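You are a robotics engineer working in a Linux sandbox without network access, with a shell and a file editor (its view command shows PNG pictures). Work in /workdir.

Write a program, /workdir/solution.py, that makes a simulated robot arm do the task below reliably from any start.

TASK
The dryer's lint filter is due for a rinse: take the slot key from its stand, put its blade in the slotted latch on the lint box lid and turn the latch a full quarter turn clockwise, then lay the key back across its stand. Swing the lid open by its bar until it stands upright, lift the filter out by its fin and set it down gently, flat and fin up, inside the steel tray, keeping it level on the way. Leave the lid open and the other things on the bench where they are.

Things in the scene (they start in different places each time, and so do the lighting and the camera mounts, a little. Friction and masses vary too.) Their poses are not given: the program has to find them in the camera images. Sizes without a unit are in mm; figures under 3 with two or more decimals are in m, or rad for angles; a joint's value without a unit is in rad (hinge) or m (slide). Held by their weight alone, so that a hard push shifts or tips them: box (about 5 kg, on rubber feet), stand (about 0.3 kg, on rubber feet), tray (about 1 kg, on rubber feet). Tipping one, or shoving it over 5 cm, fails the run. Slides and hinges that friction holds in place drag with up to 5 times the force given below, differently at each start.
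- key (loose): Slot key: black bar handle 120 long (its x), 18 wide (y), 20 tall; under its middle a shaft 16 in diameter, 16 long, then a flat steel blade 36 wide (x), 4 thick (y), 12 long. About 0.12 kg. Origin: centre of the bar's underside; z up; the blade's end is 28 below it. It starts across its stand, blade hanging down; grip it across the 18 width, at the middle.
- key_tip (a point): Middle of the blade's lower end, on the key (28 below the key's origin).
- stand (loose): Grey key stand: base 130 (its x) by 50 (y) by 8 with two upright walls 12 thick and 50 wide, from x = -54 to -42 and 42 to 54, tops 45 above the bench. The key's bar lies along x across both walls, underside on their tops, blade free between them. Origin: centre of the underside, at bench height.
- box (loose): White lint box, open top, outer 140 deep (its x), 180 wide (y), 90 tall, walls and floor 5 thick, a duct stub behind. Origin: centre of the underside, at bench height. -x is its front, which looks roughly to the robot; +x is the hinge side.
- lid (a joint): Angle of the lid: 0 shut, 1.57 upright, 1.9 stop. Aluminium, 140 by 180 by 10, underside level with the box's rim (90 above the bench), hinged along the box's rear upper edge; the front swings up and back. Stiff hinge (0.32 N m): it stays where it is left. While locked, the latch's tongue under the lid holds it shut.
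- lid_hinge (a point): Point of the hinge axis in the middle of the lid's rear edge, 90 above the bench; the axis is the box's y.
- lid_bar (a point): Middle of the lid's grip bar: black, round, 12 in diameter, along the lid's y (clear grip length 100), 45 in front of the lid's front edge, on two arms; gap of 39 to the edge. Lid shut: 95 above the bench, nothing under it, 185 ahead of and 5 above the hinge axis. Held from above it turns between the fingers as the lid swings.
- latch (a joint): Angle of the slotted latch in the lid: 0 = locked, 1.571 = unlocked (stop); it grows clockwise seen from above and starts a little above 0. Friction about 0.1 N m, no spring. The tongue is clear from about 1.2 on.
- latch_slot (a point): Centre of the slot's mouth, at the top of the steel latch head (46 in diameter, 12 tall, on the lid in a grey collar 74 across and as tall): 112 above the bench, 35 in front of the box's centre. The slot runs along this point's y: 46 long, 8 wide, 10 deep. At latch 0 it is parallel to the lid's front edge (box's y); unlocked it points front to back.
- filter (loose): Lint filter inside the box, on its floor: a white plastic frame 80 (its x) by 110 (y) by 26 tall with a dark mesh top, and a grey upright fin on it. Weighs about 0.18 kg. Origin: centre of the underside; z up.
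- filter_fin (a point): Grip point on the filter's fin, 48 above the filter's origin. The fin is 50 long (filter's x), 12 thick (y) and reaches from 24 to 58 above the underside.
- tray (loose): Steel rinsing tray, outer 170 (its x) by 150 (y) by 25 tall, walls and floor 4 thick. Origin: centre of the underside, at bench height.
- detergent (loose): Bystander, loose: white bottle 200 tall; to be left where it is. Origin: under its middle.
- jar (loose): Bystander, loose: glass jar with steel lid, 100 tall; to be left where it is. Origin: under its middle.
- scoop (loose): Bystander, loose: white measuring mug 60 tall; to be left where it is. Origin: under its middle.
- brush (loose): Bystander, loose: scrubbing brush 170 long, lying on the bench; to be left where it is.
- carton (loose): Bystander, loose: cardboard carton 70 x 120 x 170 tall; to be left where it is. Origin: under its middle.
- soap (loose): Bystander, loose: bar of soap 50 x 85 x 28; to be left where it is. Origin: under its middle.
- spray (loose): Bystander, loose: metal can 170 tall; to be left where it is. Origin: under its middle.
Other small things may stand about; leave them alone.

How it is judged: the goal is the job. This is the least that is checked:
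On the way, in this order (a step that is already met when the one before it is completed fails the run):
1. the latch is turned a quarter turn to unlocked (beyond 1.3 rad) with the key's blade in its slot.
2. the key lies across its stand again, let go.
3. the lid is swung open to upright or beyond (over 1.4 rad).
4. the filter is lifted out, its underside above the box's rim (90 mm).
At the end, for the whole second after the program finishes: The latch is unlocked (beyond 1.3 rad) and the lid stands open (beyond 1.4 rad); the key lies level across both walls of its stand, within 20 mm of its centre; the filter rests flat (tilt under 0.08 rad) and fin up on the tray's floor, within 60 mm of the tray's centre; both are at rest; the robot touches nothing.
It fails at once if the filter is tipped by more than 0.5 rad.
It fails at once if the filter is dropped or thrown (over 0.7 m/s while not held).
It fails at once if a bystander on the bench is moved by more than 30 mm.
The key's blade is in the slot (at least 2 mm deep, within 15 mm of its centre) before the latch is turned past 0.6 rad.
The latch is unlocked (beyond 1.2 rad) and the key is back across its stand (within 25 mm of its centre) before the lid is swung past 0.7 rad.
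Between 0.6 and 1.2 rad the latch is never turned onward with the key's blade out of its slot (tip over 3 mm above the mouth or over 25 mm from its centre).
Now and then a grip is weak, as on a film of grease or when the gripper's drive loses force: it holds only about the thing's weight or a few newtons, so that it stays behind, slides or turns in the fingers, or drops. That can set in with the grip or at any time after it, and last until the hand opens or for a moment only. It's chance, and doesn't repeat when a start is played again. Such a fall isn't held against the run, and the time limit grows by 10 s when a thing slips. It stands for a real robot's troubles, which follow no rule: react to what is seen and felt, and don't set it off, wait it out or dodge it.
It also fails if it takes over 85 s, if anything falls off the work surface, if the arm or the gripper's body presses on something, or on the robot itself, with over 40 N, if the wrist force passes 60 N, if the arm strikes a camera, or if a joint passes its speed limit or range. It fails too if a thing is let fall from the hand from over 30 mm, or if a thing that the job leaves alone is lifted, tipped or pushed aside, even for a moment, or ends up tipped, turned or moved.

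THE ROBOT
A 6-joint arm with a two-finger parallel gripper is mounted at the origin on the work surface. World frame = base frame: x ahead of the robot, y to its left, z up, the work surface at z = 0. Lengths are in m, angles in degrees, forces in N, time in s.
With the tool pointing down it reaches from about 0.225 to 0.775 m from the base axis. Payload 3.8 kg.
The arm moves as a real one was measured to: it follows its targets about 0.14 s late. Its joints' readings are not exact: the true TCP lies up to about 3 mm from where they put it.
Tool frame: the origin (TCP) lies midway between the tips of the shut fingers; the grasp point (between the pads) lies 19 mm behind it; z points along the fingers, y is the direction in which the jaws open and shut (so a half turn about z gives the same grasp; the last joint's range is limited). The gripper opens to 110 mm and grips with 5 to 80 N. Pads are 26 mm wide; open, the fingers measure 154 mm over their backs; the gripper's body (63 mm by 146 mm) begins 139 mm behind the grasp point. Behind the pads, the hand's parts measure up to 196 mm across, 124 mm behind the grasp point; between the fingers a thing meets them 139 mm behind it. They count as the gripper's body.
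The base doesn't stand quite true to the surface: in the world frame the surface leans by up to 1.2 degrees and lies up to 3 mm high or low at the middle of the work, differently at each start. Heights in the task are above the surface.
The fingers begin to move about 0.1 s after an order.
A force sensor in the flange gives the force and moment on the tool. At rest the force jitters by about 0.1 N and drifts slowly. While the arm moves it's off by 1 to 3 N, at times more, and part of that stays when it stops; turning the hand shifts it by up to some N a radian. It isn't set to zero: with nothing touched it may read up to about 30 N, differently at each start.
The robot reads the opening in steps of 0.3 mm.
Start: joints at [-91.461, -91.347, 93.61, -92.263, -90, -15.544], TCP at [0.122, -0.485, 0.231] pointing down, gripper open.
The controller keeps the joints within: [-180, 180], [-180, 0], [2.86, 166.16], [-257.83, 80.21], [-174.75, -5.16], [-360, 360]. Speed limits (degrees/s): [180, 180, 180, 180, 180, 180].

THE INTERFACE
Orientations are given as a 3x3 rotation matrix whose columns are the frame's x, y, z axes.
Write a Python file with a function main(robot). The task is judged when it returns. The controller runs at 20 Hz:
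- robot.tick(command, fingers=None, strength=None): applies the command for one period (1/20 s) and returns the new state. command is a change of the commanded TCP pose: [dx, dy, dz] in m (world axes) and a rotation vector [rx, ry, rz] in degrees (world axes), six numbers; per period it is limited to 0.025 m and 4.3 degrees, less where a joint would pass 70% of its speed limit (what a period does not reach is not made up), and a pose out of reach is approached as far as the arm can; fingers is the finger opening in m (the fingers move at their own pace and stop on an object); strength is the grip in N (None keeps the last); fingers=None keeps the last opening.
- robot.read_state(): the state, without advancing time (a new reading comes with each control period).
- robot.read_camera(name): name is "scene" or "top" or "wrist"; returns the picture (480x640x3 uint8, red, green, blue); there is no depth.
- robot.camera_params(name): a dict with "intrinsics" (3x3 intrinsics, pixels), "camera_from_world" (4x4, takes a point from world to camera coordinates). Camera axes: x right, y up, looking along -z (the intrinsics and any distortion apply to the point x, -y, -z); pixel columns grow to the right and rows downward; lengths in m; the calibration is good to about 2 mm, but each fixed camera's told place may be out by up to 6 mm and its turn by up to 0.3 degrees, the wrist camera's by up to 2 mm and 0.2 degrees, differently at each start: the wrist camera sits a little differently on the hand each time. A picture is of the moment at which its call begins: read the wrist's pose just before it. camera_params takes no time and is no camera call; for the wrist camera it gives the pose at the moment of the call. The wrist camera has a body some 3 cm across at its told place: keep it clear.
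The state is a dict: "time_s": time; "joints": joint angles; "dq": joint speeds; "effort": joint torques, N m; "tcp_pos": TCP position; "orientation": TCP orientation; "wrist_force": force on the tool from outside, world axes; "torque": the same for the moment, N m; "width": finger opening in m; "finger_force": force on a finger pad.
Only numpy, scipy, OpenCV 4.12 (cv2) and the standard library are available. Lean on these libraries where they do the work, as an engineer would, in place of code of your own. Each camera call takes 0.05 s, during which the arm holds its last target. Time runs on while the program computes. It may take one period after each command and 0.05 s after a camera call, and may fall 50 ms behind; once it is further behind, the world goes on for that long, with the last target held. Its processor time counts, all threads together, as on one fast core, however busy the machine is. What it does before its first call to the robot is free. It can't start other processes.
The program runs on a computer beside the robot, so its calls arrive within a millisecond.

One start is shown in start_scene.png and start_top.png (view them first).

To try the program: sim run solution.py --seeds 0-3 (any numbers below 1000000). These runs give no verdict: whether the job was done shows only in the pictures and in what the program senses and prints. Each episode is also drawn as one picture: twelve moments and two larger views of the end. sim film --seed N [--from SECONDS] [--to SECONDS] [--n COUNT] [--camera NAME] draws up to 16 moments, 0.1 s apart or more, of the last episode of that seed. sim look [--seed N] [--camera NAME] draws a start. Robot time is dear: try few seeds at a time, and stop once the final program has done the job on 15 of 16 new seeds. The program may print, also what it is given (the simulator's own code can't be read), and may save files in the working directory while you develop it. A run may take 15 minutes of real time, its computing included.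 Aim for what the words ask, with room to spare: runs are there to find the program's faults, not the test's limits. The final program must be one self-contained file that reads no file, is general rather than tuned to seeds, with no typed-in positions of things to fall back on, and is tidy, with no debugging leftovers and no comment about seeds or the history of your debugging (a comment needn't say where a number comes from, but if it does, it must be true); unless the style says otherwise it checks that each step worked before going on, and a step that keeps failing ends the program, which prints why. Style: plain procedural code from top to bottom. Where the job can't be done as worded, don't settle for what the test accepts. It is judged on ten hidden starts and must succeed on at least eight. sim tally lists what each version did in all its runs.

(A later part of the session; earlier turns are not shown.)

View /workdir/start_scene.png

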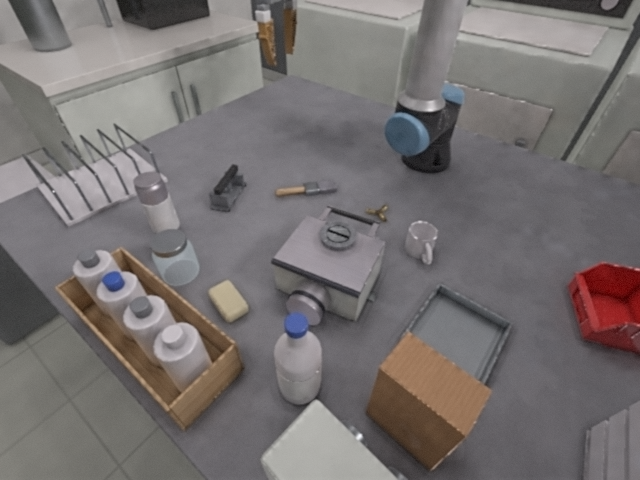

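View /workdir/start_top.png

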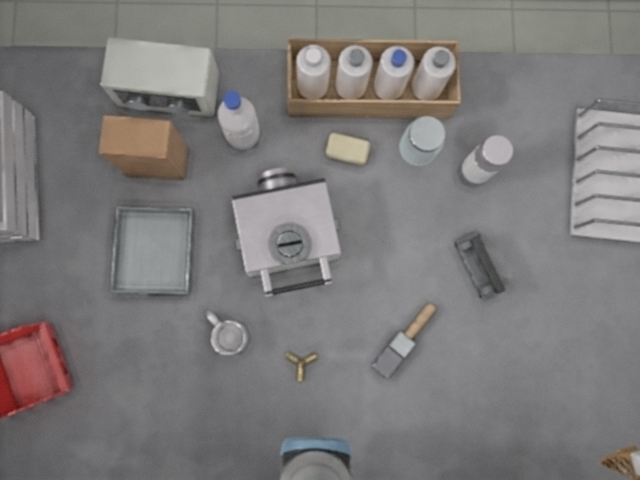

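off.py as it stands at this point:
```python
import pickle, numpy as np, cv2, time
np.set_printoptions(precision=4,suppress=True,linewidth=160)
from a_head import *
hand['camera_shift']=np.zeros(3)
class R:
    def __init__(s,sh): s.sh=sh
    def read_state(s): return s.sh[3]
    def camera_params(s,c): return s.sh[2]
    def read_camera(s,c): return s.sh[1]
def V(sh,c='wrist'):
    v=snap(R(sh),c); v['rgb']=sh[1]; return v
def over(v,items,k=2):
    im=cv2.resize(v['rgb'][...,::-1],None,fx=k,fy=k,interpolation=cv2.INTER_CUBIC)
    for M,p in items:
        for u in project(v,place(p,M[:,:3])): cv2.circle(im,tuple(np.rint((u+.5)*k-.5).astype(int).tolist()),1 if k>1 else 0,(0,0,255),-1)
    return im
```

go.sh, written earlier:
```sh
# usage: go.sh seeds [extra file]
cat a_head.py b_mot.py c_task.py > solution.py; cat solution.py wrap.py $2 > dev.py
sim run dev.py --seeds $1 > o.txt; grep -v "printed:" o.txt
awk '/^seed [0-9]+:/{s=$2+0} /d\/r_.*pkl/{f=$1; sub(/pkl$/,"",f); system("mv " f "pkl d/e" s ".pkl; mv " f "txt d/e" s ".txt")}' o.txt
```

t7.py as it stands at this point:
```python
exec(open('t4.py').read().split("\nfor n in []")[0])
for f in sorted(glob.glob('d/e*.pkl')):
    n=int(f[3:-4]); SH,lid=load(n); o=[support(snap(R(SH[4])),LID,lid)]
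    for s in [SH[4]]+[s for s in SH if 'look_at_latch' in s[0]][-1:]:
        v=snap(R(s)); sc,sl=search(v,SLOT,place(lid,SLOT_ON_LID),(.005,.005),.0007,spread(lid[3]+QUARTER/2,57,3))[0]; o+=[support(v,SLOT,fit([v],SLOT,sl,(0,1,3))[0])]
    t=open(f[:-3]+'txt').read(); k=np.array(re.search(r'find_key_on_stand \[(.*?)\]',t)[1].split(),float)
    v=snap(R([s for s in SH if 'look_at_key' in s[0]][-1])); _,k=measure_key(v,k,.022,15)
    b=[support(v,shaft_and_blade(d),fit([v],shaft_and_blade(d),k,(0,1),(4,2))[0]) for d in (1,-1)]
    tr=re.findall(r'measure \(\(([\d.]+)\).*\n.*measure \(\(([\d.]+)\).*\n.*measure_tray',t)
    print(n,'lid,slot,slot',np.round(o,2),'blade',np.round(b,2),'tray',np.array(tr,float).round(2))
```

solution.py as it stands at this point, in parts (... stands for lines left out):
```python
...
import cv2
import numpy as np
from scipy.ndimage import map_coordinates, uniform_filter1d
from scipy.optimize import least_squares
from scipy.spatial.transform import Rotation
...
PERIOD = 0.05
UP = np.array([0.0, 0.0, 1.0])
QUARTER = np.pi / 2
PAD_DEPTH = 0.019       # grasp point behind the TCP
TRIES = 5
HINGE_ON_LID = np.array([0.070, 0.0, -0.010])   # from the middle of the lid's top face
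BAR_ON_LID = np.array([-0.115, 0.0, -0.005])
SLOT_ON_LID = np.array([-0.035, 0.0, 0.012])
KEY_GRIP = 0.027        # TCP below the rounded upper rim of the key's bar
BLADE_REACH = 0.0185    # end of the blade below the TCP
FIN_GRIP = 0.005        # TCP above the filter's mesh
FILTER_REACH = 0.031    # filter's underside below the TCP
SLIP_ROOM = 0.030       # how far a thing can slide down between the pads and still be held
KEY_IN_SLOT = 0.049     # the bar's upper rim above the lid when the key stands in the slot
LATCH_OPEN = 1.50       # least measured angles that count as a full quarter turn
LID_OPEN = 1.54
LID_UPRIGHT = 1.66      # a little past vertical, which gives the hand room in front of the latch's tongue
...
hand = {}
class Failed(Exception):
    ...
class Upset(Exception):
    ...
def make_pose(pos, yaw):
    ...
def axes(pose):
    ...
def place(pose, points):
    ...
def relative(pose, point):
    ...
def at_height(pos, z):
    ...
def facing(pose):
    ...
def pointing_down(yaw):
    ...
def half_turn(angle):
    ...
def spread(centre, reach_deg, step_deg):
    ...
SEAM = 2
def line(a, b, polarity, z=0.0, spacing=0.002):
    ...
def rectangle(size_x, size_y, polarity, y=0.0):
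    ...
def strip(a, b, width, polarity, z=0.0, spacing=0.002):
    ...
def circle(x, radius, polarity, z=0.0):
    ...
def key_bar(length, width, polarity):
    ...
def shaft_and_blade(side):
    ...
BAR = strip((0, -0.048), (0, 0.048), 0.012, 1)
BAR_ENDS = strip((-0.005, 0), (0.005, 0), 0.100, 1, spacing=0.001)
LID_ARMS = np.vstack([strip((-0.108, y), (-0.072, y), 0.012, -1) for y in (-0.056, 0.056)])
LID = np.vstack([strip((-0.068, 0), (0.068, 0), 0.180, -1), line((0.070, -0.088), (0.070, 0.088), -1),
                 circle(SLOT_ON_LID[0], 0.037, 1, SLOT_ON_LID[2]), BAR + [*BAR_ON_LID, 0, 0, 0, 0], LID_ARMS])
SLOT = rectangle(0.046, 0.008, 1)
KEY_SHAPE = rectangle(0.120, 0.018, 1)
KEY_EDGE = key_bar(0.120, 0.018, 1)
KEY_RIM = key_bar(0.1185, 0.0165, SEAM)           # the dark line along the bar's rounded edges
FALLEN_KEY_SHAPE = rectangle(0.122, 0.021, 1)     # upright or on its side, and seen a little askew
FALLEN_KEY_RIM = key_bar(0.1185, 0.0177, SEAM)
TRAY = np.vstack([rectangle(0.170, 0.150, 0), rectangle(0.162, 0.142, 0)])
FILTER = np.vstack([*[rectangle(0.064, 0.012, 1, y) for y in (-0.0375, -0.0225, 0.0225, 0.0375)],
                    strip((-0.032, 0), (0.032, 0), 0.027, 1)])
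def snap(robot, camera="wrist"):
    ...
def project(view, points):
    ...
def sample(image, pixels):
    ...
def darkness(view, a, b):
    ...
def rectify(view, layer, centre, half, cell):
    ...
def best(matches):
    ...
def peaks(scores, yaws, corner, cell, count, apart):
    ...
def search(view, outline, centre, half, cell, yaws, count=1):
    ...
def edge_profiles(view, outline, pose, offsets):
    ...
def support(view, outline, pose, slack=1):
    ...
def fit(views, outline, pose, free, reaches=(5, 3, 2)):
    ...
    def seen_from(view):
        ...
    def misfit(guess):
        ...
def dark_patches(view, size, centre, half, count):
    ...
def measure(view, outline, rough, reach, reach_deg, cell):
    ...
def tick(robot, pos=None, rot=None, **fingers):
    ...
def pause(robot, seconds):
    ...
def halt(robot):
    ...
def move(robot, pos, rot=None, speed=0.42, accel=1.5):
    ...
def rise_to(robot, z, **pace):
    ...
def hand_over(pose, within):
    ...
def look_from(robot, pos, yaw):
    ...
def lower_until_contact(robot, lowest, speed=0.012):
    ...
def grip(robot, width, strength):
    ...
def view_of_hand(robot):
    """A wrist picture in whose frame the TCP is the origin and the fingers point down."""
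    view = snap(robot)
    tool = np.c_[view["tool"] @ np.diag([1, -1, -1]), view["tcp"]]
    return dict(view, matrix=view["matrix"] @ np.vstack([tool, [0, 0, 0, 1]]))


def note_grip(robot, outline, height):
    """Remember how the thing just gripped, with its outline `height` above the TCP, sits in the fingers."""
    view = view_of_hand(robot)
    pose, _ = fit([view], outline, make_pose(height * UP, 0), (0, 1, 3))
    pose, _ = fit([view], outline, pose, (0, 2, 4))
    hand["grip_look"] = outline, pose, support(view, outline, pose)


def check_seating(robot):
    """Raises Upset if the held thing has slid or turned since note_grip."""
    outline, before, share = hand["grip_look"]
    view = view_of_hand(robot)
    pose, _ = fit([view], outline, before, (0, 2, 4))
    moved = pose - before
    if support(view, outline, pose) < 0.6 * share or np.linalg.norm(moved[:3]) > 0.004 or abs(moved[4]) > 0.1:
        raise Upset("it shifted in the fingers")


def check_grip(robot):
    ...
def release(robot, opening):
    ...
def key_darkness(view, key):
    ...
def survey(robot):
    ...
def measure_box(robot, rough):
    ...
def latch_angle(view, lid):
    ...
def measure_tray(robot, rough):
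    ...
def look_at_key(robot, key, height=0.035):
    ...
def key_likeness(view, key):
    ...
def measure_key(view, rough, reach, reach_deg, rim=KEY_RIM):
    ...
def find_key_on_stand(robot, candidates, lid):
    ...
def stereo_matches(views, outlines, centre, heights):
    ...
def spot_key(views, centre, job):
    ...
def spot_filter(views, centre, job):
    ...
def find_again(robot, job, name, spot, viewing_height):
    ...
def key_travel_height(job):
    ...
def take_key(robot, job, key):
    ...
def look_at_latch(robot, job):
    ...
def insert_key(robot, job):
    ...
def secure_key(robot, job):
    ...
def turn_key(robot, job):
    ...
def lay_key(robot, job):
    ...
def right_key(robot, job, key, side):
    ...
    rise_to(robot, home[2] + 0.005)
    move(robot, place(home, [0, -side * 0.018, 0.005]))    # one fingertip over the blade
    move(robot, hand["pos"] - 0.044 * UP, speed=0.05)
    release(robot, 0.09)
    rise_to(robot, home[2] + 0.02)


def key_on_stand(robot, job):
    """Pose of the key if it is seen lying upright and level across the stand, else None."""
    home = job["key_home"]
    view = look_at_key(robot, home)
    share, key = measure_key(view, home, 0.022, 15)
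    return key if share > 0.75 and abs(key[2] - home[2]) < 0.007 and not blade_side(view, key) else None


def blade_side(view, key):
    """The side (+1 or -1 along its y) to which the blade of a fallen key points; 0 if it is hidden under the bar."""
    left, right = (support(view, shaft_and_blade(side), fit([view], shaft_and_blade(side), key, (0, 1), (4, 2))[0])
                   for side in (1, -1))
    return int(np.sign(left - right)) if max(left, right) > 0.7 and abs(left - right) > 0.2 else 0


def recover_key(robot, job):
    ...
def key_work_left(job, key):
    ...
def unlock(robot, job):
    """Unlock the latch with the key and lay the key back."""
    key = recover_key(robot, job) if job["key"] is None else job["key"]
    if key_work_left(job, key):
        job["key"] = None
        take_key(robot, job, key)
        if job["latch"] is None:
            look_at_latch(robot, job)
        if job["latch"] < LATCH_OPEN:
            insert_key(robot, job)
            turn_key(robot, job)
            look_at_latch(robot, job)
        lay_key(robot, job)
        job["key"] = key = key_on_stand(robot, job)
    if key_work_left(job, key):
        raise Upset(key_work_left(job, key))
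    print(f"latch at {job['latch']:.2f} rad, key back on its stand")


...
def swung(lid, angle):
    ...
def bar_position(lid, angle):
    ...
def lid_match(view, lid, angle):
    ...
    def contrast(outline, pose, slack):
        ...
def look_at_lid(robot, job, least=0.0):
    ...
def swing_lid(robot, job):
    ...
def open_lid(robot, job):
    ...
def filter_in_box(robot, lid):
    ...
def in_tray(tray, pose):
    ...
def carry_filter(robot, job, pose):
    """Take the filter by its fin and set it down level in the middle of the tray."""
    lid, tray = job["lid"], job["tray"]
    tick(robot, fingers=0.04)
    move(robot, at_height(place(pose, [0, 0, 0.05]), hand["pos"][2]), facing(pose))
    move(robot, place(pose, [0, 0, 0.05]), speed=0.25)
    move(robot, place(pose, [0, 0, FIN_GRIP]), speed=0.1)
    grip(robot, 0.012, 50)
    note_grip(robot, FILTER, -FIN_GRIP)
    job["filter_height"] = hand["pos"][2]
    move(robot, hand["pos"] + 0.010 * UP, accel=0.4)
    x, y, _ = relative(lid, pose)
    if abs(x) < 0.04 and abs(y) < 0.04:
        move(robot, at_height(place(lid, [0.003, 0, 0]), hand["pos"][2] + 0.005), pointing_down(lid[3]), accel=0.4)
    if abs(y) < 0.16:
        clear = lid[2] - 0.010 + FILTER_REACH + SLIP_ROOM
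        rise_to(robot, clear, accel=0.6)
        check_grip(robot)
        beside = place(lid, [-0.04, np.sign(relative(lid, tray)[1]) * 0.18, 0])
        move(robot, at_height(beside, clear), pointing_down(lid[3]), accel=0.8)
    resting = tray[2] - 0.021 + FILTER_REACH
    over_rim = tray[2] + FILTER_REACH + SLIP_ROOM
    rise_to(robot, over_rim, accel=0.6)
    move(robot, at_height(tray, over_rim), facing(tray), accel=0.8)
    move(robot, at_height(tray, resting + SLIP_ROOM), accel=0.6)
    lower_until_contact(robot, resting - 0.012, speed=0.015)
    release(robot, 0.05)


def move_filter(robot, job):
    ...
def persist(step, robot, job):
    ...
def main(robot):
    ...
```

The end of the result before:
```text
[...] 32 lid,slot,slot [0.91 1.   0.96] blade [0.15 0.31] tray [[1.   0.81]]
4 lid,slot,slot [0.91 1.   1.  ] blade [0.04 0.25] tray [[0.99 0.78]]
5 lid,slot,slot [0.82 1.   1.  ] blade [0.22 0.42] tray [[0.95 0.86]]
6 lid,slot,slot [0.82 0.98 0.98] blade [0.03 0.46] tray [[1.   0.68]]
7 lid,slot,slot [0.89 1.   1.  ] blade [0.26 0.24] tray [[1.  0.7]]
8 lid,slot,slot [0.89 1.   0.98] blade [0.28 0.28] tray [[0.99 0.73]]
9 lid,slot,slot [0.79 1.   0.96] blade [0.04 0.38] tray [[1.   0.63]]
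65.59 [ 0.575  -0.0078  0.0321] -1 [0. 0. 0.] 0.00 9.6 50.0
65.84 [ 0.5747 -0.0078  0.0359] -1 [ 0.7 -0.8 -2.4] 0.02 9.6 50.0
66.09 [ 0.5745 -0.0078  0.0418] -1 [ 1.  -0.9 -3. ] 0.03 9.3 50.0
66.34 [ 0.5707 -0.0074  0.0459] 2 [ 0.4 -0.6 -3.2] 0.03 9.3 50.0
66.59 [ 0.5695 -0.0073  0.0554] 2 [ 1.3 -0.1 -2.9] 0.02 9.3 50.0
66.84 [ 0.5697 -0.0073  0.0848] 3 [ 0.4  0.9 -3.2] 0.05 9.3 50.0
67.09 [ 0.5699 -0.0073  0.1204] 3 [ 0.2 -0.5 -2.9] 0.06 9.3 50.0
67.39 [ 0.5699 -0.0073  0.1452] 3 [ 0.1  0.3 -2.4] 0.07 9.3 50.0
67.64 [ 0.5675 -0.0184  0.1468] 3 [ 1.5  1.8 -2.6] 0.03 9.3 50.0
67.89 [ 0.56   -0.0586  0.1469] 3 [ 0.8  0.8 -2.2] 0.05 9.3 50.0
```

```bash
cd /workdir; python3 - <<'E'
s=open('b_mot.py').read()
s=s.replace("def note_grip(robot, outline, height):","def note_grip(robot, outline, height, tolerance=0.004):").replace("outline, pose, support(view, outline, pose)\n","outline, pose, support(view, outline, pose), tolerance\n").replace("outline, before, share = hand","outline, before, share, tolerance = hand")
s=s.replace("np.linalg.norm(moved[:3]) > 0.004 or abs(moved[4]) > 0.1:","np.linalg.norm(moved[:3]) > tolerance or abs(moved[4]) > 0.12:")
open('b_mot.py','w').write(s)
s=open('c_task.py').read()
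s=s.replace("note_grip(robot, FILTER, -FIN_GRIP)","note_grip(robot, FILTER, -FIN_GRIP, tolerance=0.008)")
a=s.index("def key_on_stand"); b=s.index("def blade_side")
s=s[:a]+'''def key_on_stand(robot, job, may_have_rolled=True):
    """Pose of the key if it is seen lying upright and level across the stand, else None."""
    home = job["key_home"]
    view = look_at_key(robot, home)
    share, key = measure_key(view, home, 0.022, 15)
    if share < 0.75 or abs(key[2] - home[2]) > 0.007 or (may_have_rolled and blade_side(view, key)):
        return None
    return key


'''+s[b:]
s=s.replace('job["key"] = key = key_on_stand(robot, job)','job["key"] = key = key_on_stand(robot, job, may_have_rolled=False)').replace("max(left, right) > 0.7 ","max(left, right) > 0.75 ")
open('c_task.py','w').write(s)
E
cat a_head.py b_mot.py c_task.py > solution.py; awk 'length>120' solution.py
cat > t7.py <<'E'
exec(open('t4.py').read().split("\nfor n in []")[0])
for n,t,k in ((24,18.8,[.519,-.18,.009,-.034]),(26,21.8,[.6253,-.026,.121,1.37]),(26,32.3,[.6319,-.0241,.108,1.377])):
    SH,lid=load(n); v=snap(R(min(SH,key=lambda s:abs(s[3]['time_s']-t)))); q,k=best(measure_key(v,make_pose(k[:3],k[3]),.012,4.5,r) for r in (KEY_RIM,FALLEN_KEY_RIM))
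    print(q,k,[support(v,shaft_and_blade(d),fit([v],shaft_and_blade(d),k,(0,1),(4,2))[0]) for d in (1,-1)])
E
python3 t7.py
```

```text
0.9259259259259259 [ 0.519 -0.18   0.009 -0.034  0.     0.   ] [np.float64(0.2361111111111111), np.float64(1.0)]
0.9938271604938271 [ 0.626 -0.023  0.113  1.372  0.     0.   ] [np.float64(0.20833333333333334), np.float64(1.0)]
1.0 [ 0.632 -0.024  0.113  1.378  0.     0.   ] [np.float64(0.2222222222222222), np.float64(1.0)]
```

```bash
cd /workdir; sed -i 's/max(left, right) > 0.75 /max(left, right) > 0.8 /' c_task.py; cat a_head.py b_mot.py c_task.py > solution.py; sim run solution.py --seeds 100-115 > final.txt; grep -v -E "printed|drawn" final.txt | sed 's/peaks (.*limit)//'; python3 - <<'E'
import re,cv2,numpy as np
F=re.findall(r'picture: (\S+)',open('final.txt').read()); im=[cv2.resize(cv2.imread(f)[675:],None,fx=.55,fy=.55,interpolation=cv2.INTER_AREA) for f in F]; print(len(im)); im+=[im[0]*0]*3
cv2.imwrite('m.png',np.vstack([np.hstack(im[i:i+3]) for i in range(0,len(F),3)]))
E
```

View /workdir/m.png

```text
seed 100: ran (57.07 s, 2.47 s of it while the program computed)
  : {'wrist_N': 12.68, 'joint_speed': 0.54}
    latch at 1.57 rad, key back on its stand
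    lid at 1.65 rad
    filter in the tray, 1 mm from its centre
seed 101: ran (62.22 s, 2.62 s of it while the program computed)
  : {'wrist_N': 12.16, 'joint_speed': 0.43}
    latch at 1.57 rad, key back on its stand
    lid at 1.63 rad
    move_filter, at 47.5 s: the fingers do not build up their force
    filter in the tray, 1 mm from its centre
seed 102: ran (60.8 s, 2.55 s of it while the program computed)
  : {'wrist_N': 15.14, 'joint_speed': 0.43}
    unlock, at 11.4 s: the fingers do not build up their force
    latch at 1.57 rad, key back on its stand
    lid at 1.63 rad
    filter in the tray, 1 mm from its centre
seed 103: ran (62.48 s, 2.68 s of it while the program computed)
  : {'wrist_N': 12.51, 'joint_speed': 0.6}
    latch at 1.58 rad, key back on its stand
    lid at 1.65 rad
    move_filter, at 47.8 s: the fingers do not build up their force
    filter in the tray, 1 mm from its centre
seed 104: ran (57.18 s, 2.38 s of it while the program computed)
  : {'wrist_N': 15.11, 'joint_speed': 0.58}
    latch at 1.58 rad, key back on its stand
    lid at 1.63 rad
    filter in the tray, 1 mm from its centre
seed 105: ran (64.5 s, 2.65 s of it while the program computed)
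  : {'wrist_N': 15.42, 'joint_speed': 0.43}
    unlock, at 13.2 s: the fingers lost their force
    latch at 1.58 rad, key back on its stand
    lid at 1.63 rad
    filter in the tray, 0 mm from its centre
seed 106: ran (61.79 s, 2.54 s of it while the program computed)
  : {'wrist_N': 14.75, 'joint_speed': 0.58}
    unlock, at 11.1 s: the fingers do not build up their force
    latch at 1.58 rad, key back on its stand
    lid at 1.63 rad
    filter in the tray, 1 mm from its centre
seed 107: ran (68.19 s, 2.89 s of it while the program computed)
  : {'wrist_N': 15.4, 'joint_speed': 0.43}
    unlock, at 12.7 s: the fingers lost their force
    feeling for the stand: it shifted in the fingers
    unlock, at 19.5 s: the fingers do not build up their force
    latch at 1.57 rad, key back on its stand
    lid at 1.66 rad
    filter in the tray, 0 mm from its centre
seed 108: ran (56.68 s, 2.38 s of it while the program computed)
  : {'wrist_N': 12.65, 'joint_speed': 0.43}
    latch at 1.57 rad, key back on its stand
    lid at 1.63 rad
    filter in the tray, 0 mm from its centre
seed 109: ran (50.71 s, 2.66 s of it while the program computed)
  : {'wrist_N': 13.99, 'joint_speed': 0.59}
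    unlock, at 11.8 s: the fingers lost their force
    unlock, at 23.7 s: the hand met an obstacle
    feeling for the stand: it shifted in the fingers
    unlock, at 33.5 s: it shifted in the fingers
    feeling for the stand: it shifted in the fingers
    unlock, at 41.4 s: it shifted in the fingers
    feeling for the stand: it shifted in the fingers
    unlock, at 49.4 s: it shifted in the fingers
    stopped: unlock went wrong 5 times
seed 110: ran (57.33 s, 2.23 s of it while the program computed)
  : {'wrist_N': 14.28, 'joint_speed': 0.6}
    latch at 1.59 rad, key back on its stand
    lid at 1.63 rad
    filter in the tray, 1 mm from its centre
seed 111: ran (56.81 s, 2.41 s of it while the program computed)
  : {'wrist_N': 12.87, 'joint_speed': 0.6}
    latch at 1.58 rad, key back on its stand
    lid at 1.66 rad
    filter in the tray, 1 mm from its centre
seed 112: ran (58.06 s, 10.76 s of it while the program computed)
  : {'wrist_N': 13.74, 'joint_speed': 0.58}
    unlock, at 27.8 s: the key is not lying across the middle of its stand
    unlock, at 36.6 s: the fingers stopped at 0.3 mm, not 18 mm
    unlock, at 44.6 s: what looked like the key does not from close by
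    unlock, at 50.8 s: what looked like the key does not from close by
    unlock, at 56.8 s: what looked like the key does not from close by
    stopped: unlock went wrong 5 times
seed 113: ran (64.06 s, 2.51 s of it while the program computed)
  : {'wrist_N': 13.12, 'joint_speed': 0.43}
    latch at 1.58 rad, key back on its stand
    lid at 1.65 rad
    move_filter, at 49.9 s: it slipped out of the fingers
    filter in the tray, 1 mm from its centre
seed 114: ran (57.58 s, 2.38 s of it while the program computed)
  : {'wrist_N': 12.46, 'joint_speed': 0.59}
    latch at 1.58 rad, key back on its stand
    lid at 1.63 rad
    filter in the tray, 1 mm from its centre
seed 115: ran (58.01 s, 2.51 s of it while the program computed)
  : {'wrist_N': 13.95, 'joint_speed': 0.43}
    latch at 1.58 rad, key back on its stand
    lid at 1.63 rad
    filter in the tray, 0 mm from its centre
16 run
16
```

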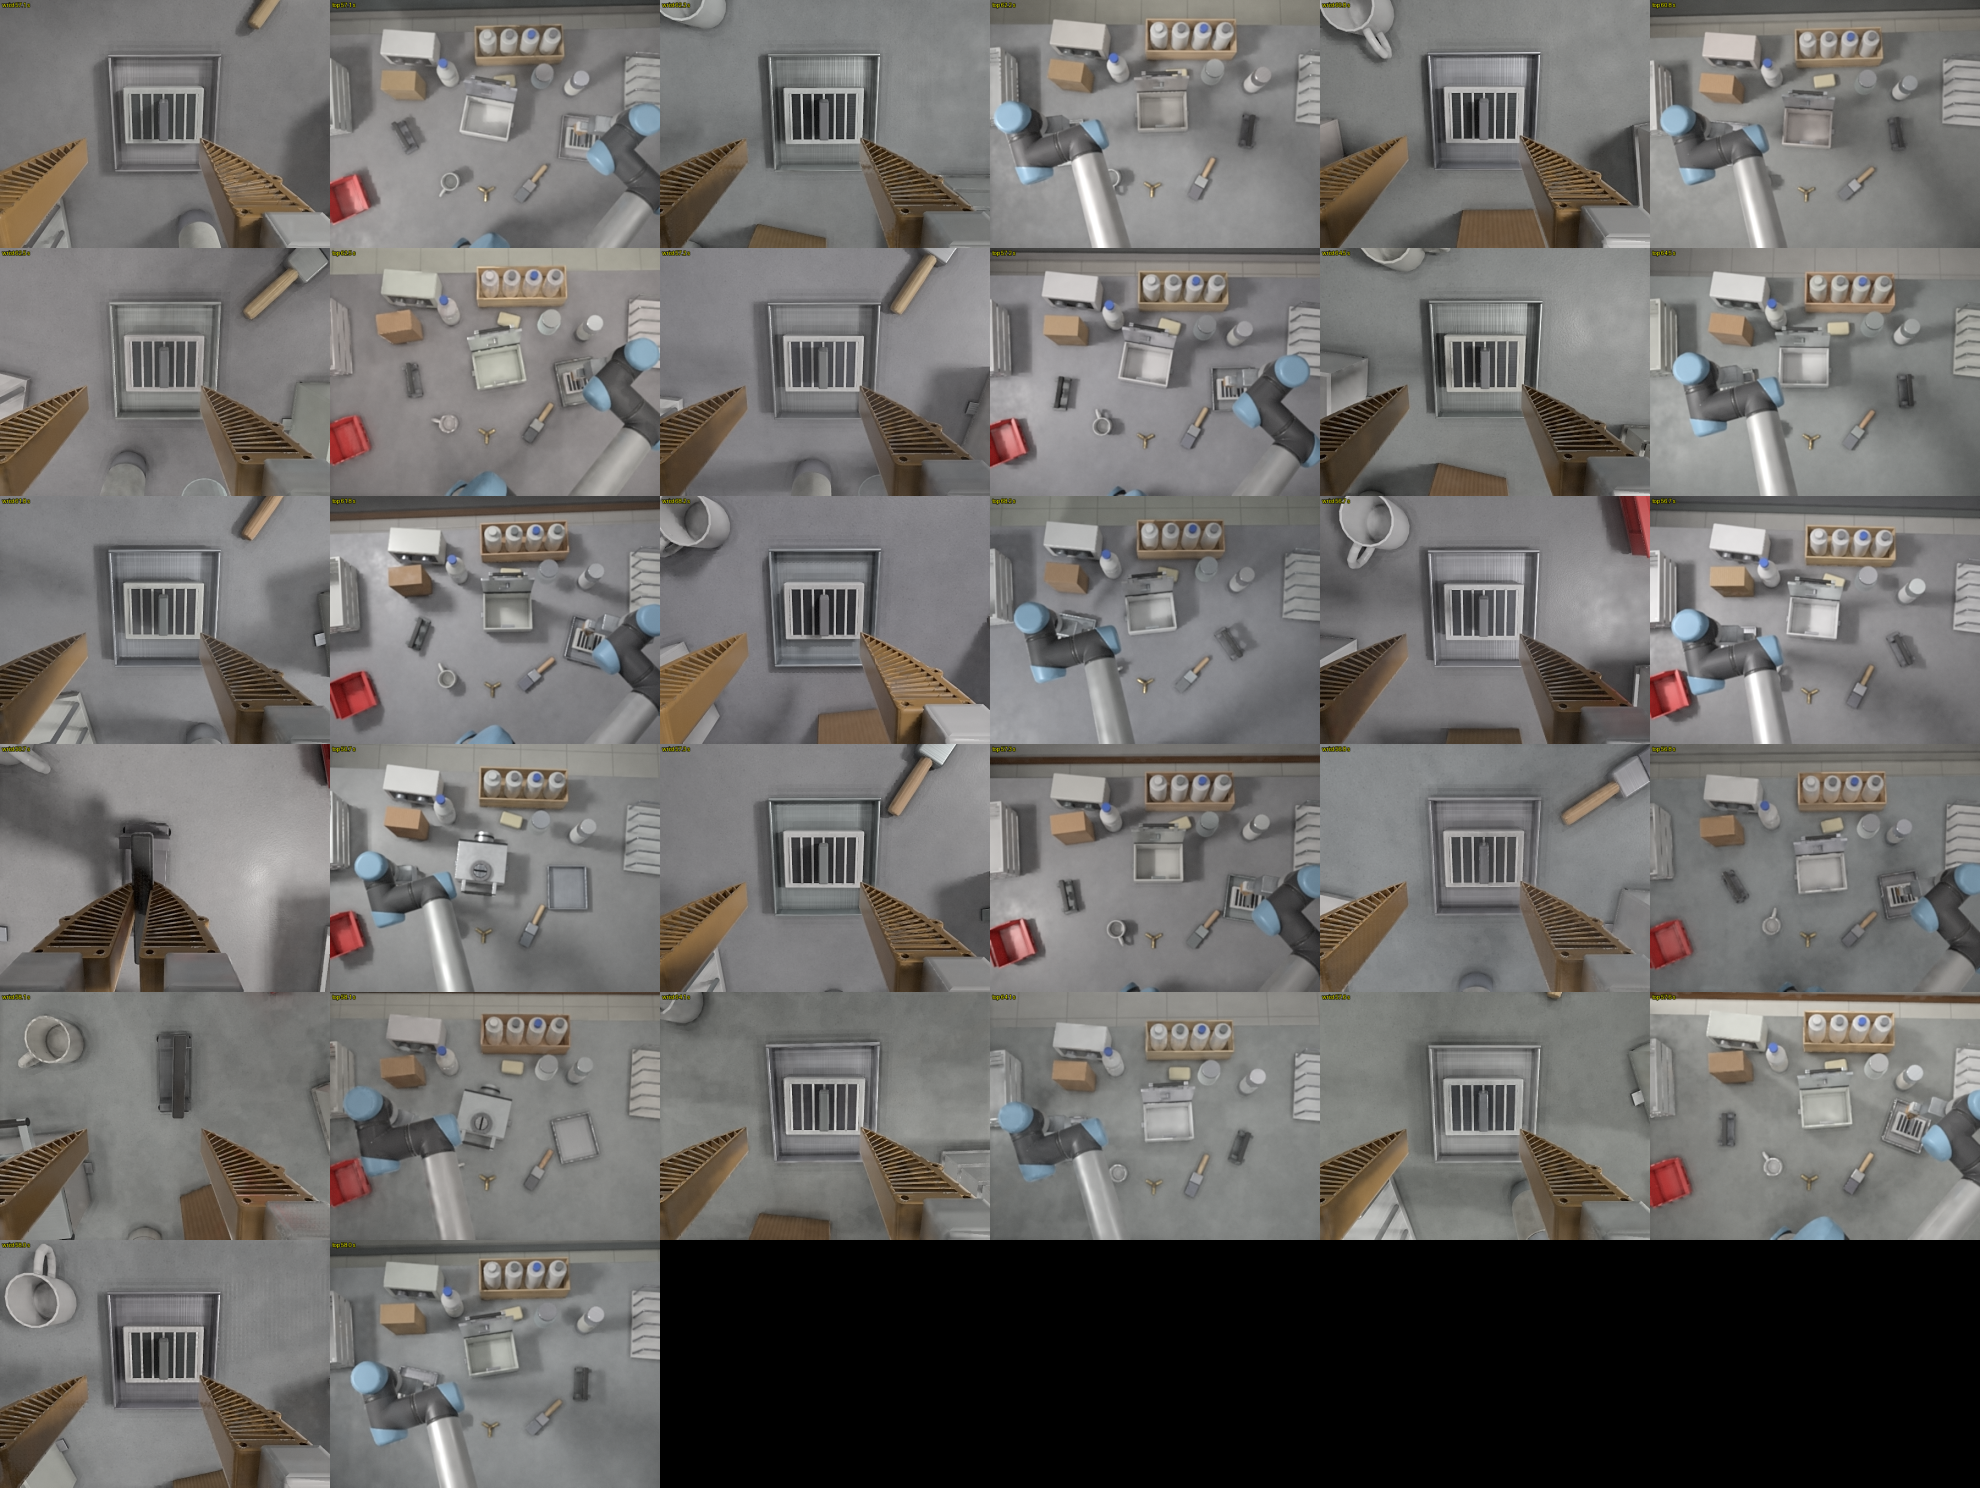

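```bash
cd /workdir; sim film --seed 109 --from 19 --to 34 --n 16 --camera wrist; bash go.sh 109 | grep -v -E "drawn|pkl";  bash go.sh 112 | grep -v -E "drawn|pkl"; head -24 d/e109.txt; echo; head -26 d/e112.txt; cp $(ls -t pics/part_*_109.png | head -1) m.png
```

View /workdir/m.png

```text
picture: /workdir/pics/part_2_109.png
seed 109: ran (56.76 s, 2.36 s of it while the program computed)
  peaks (forces smoothed over 0.04 s; joint_speed as a share of its limit): {'wrist_N': 13.8, 'joint_speed': 0.59}
    latch at 1.58 rad, key back on its stand
    lid at 1.65 rad
    filter in the tray, 1 mm from its centre
1 run
seed 112: ran (53.61 s, 10.31 s of it while the program computed)
  peaks (forces smoothed over 0.04 s; joint_speed as a share of its limit): {'wrist_N': 13.77, 'joint_speed': 0.58}
    unlock, at 27.8 s: the key is not lying across the middle of its stand
    unlock, at 34.2 s: what looked like the key does not from close by
    unlock, at 40.2 s: what looked like the key does not from close by
    unlock, at 46.2 s: what looked like the key does not from close by
    unlock, at 52.3 s: what looked like the key does not from close by
    stopped: unlock went wrong 5 times
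1 run
6.3 latch_angle 0.022036213342601974
6.3 measure_box (([ 0.5832,  0.035 ,  0.0999, -0.075 , -0.009 , -0.0284]), (0.022036213342601974))
8.0 measure_key ((1.0), ([0.508 , 0.3155, 0.0557, 0.055 , 0.    , 0.    ]))
9.3 measure_key ((1.0), ([0.507 , 0.3156, 0.0583, 0.0522, 0.    , 0.    ]))
9.3 find_key_on_stand [0.507  0.3156 0.0583 0.0522 0.     0.    ]
11.2 inhand [ 0.0004 -0.0014 -0.0487] 0.94
11.7 inhand [-0.0002  0.0012  0.0136] 0.96
12.7 inhand [-0.0004  0.0013  0.0314] 0.95
14.3 inhand [-0.0001  0.0006 -0.0024] 1.00
16.5 lower_until_contact 0.12163317469499874
16.7 inhand [0.0002 0.0004 0.0016] 1.00
20.2 inhand [-0.0002  0.001   0.0112] 1.00
20.9 inhand [-0.0003  0.0025 -0.0106] 1.00
21.8 latch_angle 1.581076913063085
24.1 inhand [-0.0004  0.0021  0.0255] 0.99
25.6 lower_until_contact 0.03116581654119803
27.5 measure_key ((1.0), ([0.5072, 0.3158, 0.0585, 0.0527, 0.    , 0.    ]))
41.6 measure ((0.9743150684931506), ([ 0.5032, -0.3021,  0.0314,  0.0133,  0.    ,  0.    ]))
41.7 measure ((0.8104026845637584), ([ 0.4979, -0.3169,  0.0372,  1.6007,  0.    ,  0.    ]))
41.7 measure_tray [ 0.5032 -0.3022  0.0312  0.0122  0.      0.    ]
44.2 measure ((1.0), ([ 0.5812,  0.0324,  0.0353, -0.0675,  0.    ,  0.    ]))
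44.2 filter_in_box [ 0.5822  0.0323  0.0309 -0.0679  0.      0.    ]
in_tray [ 0.0831  0.3336 -0.0002] [-0.0679  0.      0.    ]
46.4 inhand [-0.0008  0.0042 -0.0167] 0.98

6.1 latch_angle 0.07813250102474734
6.1 measure_box (([ 0.5618,  0.0343,  0.096 , -0.2106, -0.0122, -0.0136]), (0.07813250102474734))
7.8 measure_key ((0.845679012345679), ([ 0.4727,  0.3338,  0.0505, -0.3161,  0.    ,  0.    ]))
9.2 measure_key ((0.9876543209876543), ([ 0.4715,  0.334 ,  0.0531, -0.3137,  0.    ,  0.    ]))
9.2 find_key_on_stand [ 0.4715  0.334   0.0531 -0.3137  0.      0.    ]
11.0 inhand [ 0.0003  0.0001 -0.0472] 1.00
11.6 inhand [-0.      0.0002  0.0025] 1.00
12.5 inhand [-0.0002  0.0019  0.0183] 1.00
14.3 inhand [-0.0002  0.0006  0.019 ] 1.00
16.8 lower_until_contact 0.11447783875714318
17.0 inhand [-0.      0.0006  0.015 ] 1.00
20.4 inhand [-0.0001  0.001   0.0043] 1.00
21.1 inhand [-0.0002  0.0024 -0.0137] 0.96
22.0 latch_angle 1.582714835619031
24.3 inhand [-0.0001  0.0008  0.0036] 1.00
25.8 lower_until_contact 0.025995843239195487
27.8 measure_key ((0.9119496855345912), ([ 0.4703,  0.3344,  0.0425, -0.3117,  0.    ,  0.    ]))
32.7 find_again [ 0.4663  0.3154  0.0407 -0.2824  0.      0.    ]
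34.0 measure_key ((0.6234567901234568), ([ 0.4611,  0.3214,  0.0311, -0.3115,  0.    ,  0.    ]))
34.2 measure_key ((0.7098765432098766), ([ 0.4601,  0.3179,  0.0322, -0.3148,  0.    ,  0.    ]))
38.7 find_again [ 0.4691  0.3136  0.0666 -0.3111  0.      0.    ]
40.0 measure_key ((0.6666666666666666), ([ 0.4583,  0.3179,  0.0635, -0.2999,  0.    ,  0.    ]))
40.2 measure_key ((0.654320987654321), ([ 0.4641,  0.3159,  0.0618, -0.3095,  0.    ,  0.    ]))
44.8 find_again [ 0.4685  0.313   0.0703 -0.3117  0.      0.    ]
46.0 measure_key ((0.6358024691358025), ([ 0.4561,  0.3185,  0.072 , -0.3068,  0.    ,  0.    ]))
46.2 measure_key ((0.6234567901234568), ([ 0.4642,  0.3157,  0.0652, -0.311 ,  0.    ,  0.    ]))
```

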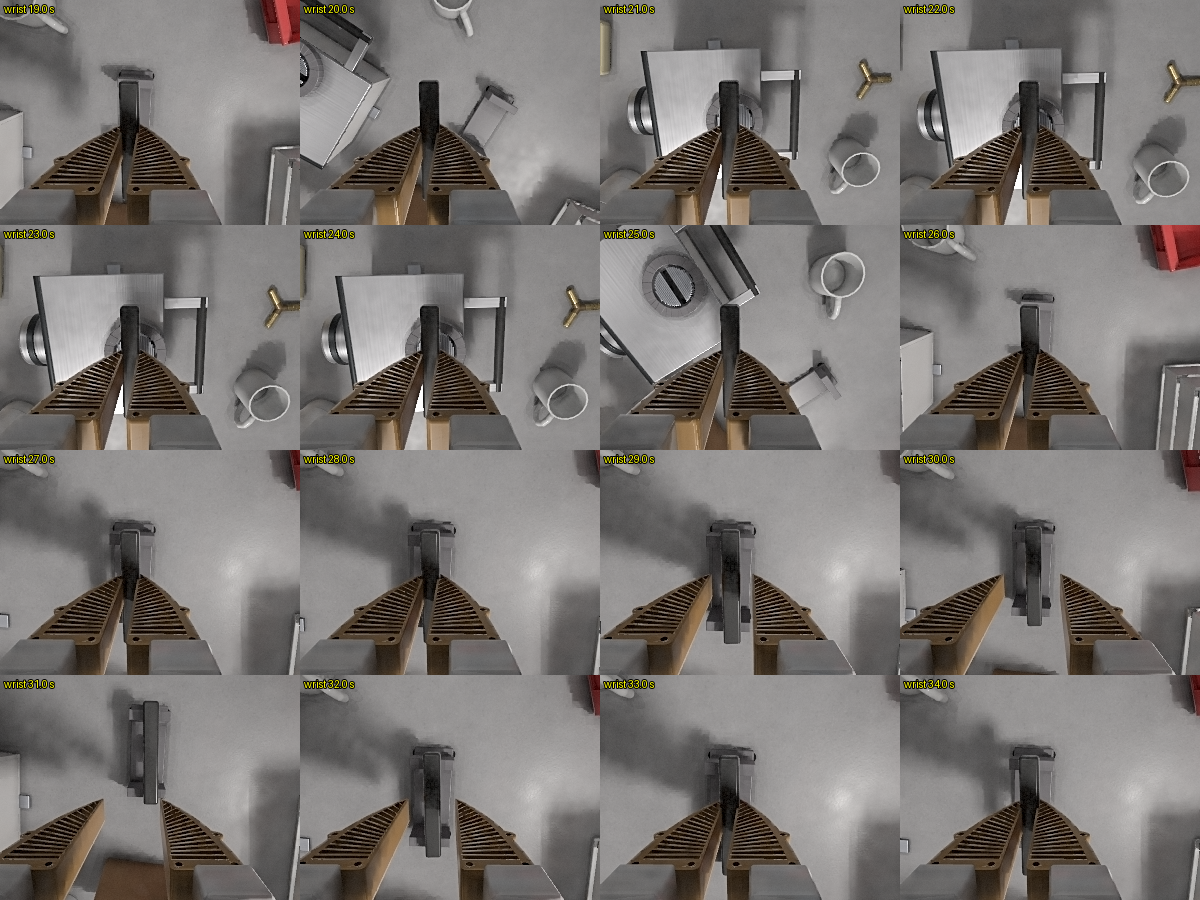

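```bash
cd /workdir; cat > t7.py <<'E'
exec(open('t4.py').read().split("\nfor n in []")[0])
from off import over
SH,lid=load(112); S_=[s for s in SH if 'look_at_key' in s[0]]; v=dict(snap(R(S_[2])),rgb=S_[2][1]); home=make_pose([.4715,.334,.0531],-.3137)
_,al=search(v,KEY_RIM,home[:3],(.022,.022),.001,spread(home[3],15,1.5))[0]; print(al)
for dz in (-.009,-.003,.003,.009):
    for s,p in search(v,KEY_RIM,home[:3]+dz*UP,(.022,.022),.0008,spread(al[3],5,1),3):
        q=fit([v],KEY_RIM,p,range(4),(3,1.5))[0]; print(dz,round(s,2),relative(home,p)*1e3,relative(home,q)*1e3,round(key_likeness(v,q),2))
q=fit([v],KEY_RIM,home,range(4),(3,1.5))[0]; print(relative(home,q)*1e3,key_likeness(v,q),support(v,KEY_RIM,q))
_,k=measure_key(v,home,.022,15)
cv2.imwrite('m.png',np.hstack([over(v,it,4)[0:1200,1000:1550] for it in ([],[(KEY_RIM,k)],[(KEY_RIM,q)])]))
E
python3 t7.py
```

View /workdir/m.png

```text
[ 0.4715  0.333   0.0531 -0.3399  0.      0.    ]
-0.009 0.43 [ 3.0337 -0.2774 -9.    ] [ 3.7886  0.069  -9.3663] 1.4
-0.009 0.4 [-0.5039  0.257  -9.    ] [ -1.2352   0.0637 -10.6442] 1.43
-0.009 0.35 [  1.3895 -15.9496  -9.    ] [  0.6592 -16.191   -3.6137] -0.02
-0.003 0.47 [ 0.7508 -1.018  -3.    ] [0.2818 0.1043 0.7802] 1.05
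-0.003 0.37 [ 0.5243  2.2727 -3.    ] [0.2373 1.0266 1.5732] 1.03
-0.003 0.35 [ 21.6275 -16.1125  -3.    ] [ 21.6529 -16.008   -0.6771] 0.01
0.003 0.38 [0.7711 1.5117 3.    ] [0.2586 0.6889 1.3478] 1.11
0.003 0.37 [ 21.3806 -15.3516   3.    ] [ 21.7303 -15.9449   1.2872] 0.02
0.003 0.37 [ 0.9976 -1.779   3.    ] [ 0.1615 -0.5255  1.3833] 0.68
0.009 0.39 [1.5321 1.7586 9.    ] [ 2.3505  1.1156 17.5979] 0.28
0.009 0.38 [ 21.3806 -15.3516   9.    ] [ 22.0035 -15.7322   7.1005] -0.02
0.009 0.37 [  3.6724 -15.209    9.    ] [  2.3525 -15.6463   9.3742] 0.05
[0.2549 0.0189 0.645 ] 1.3592179097931523 0.9873417721518988
```

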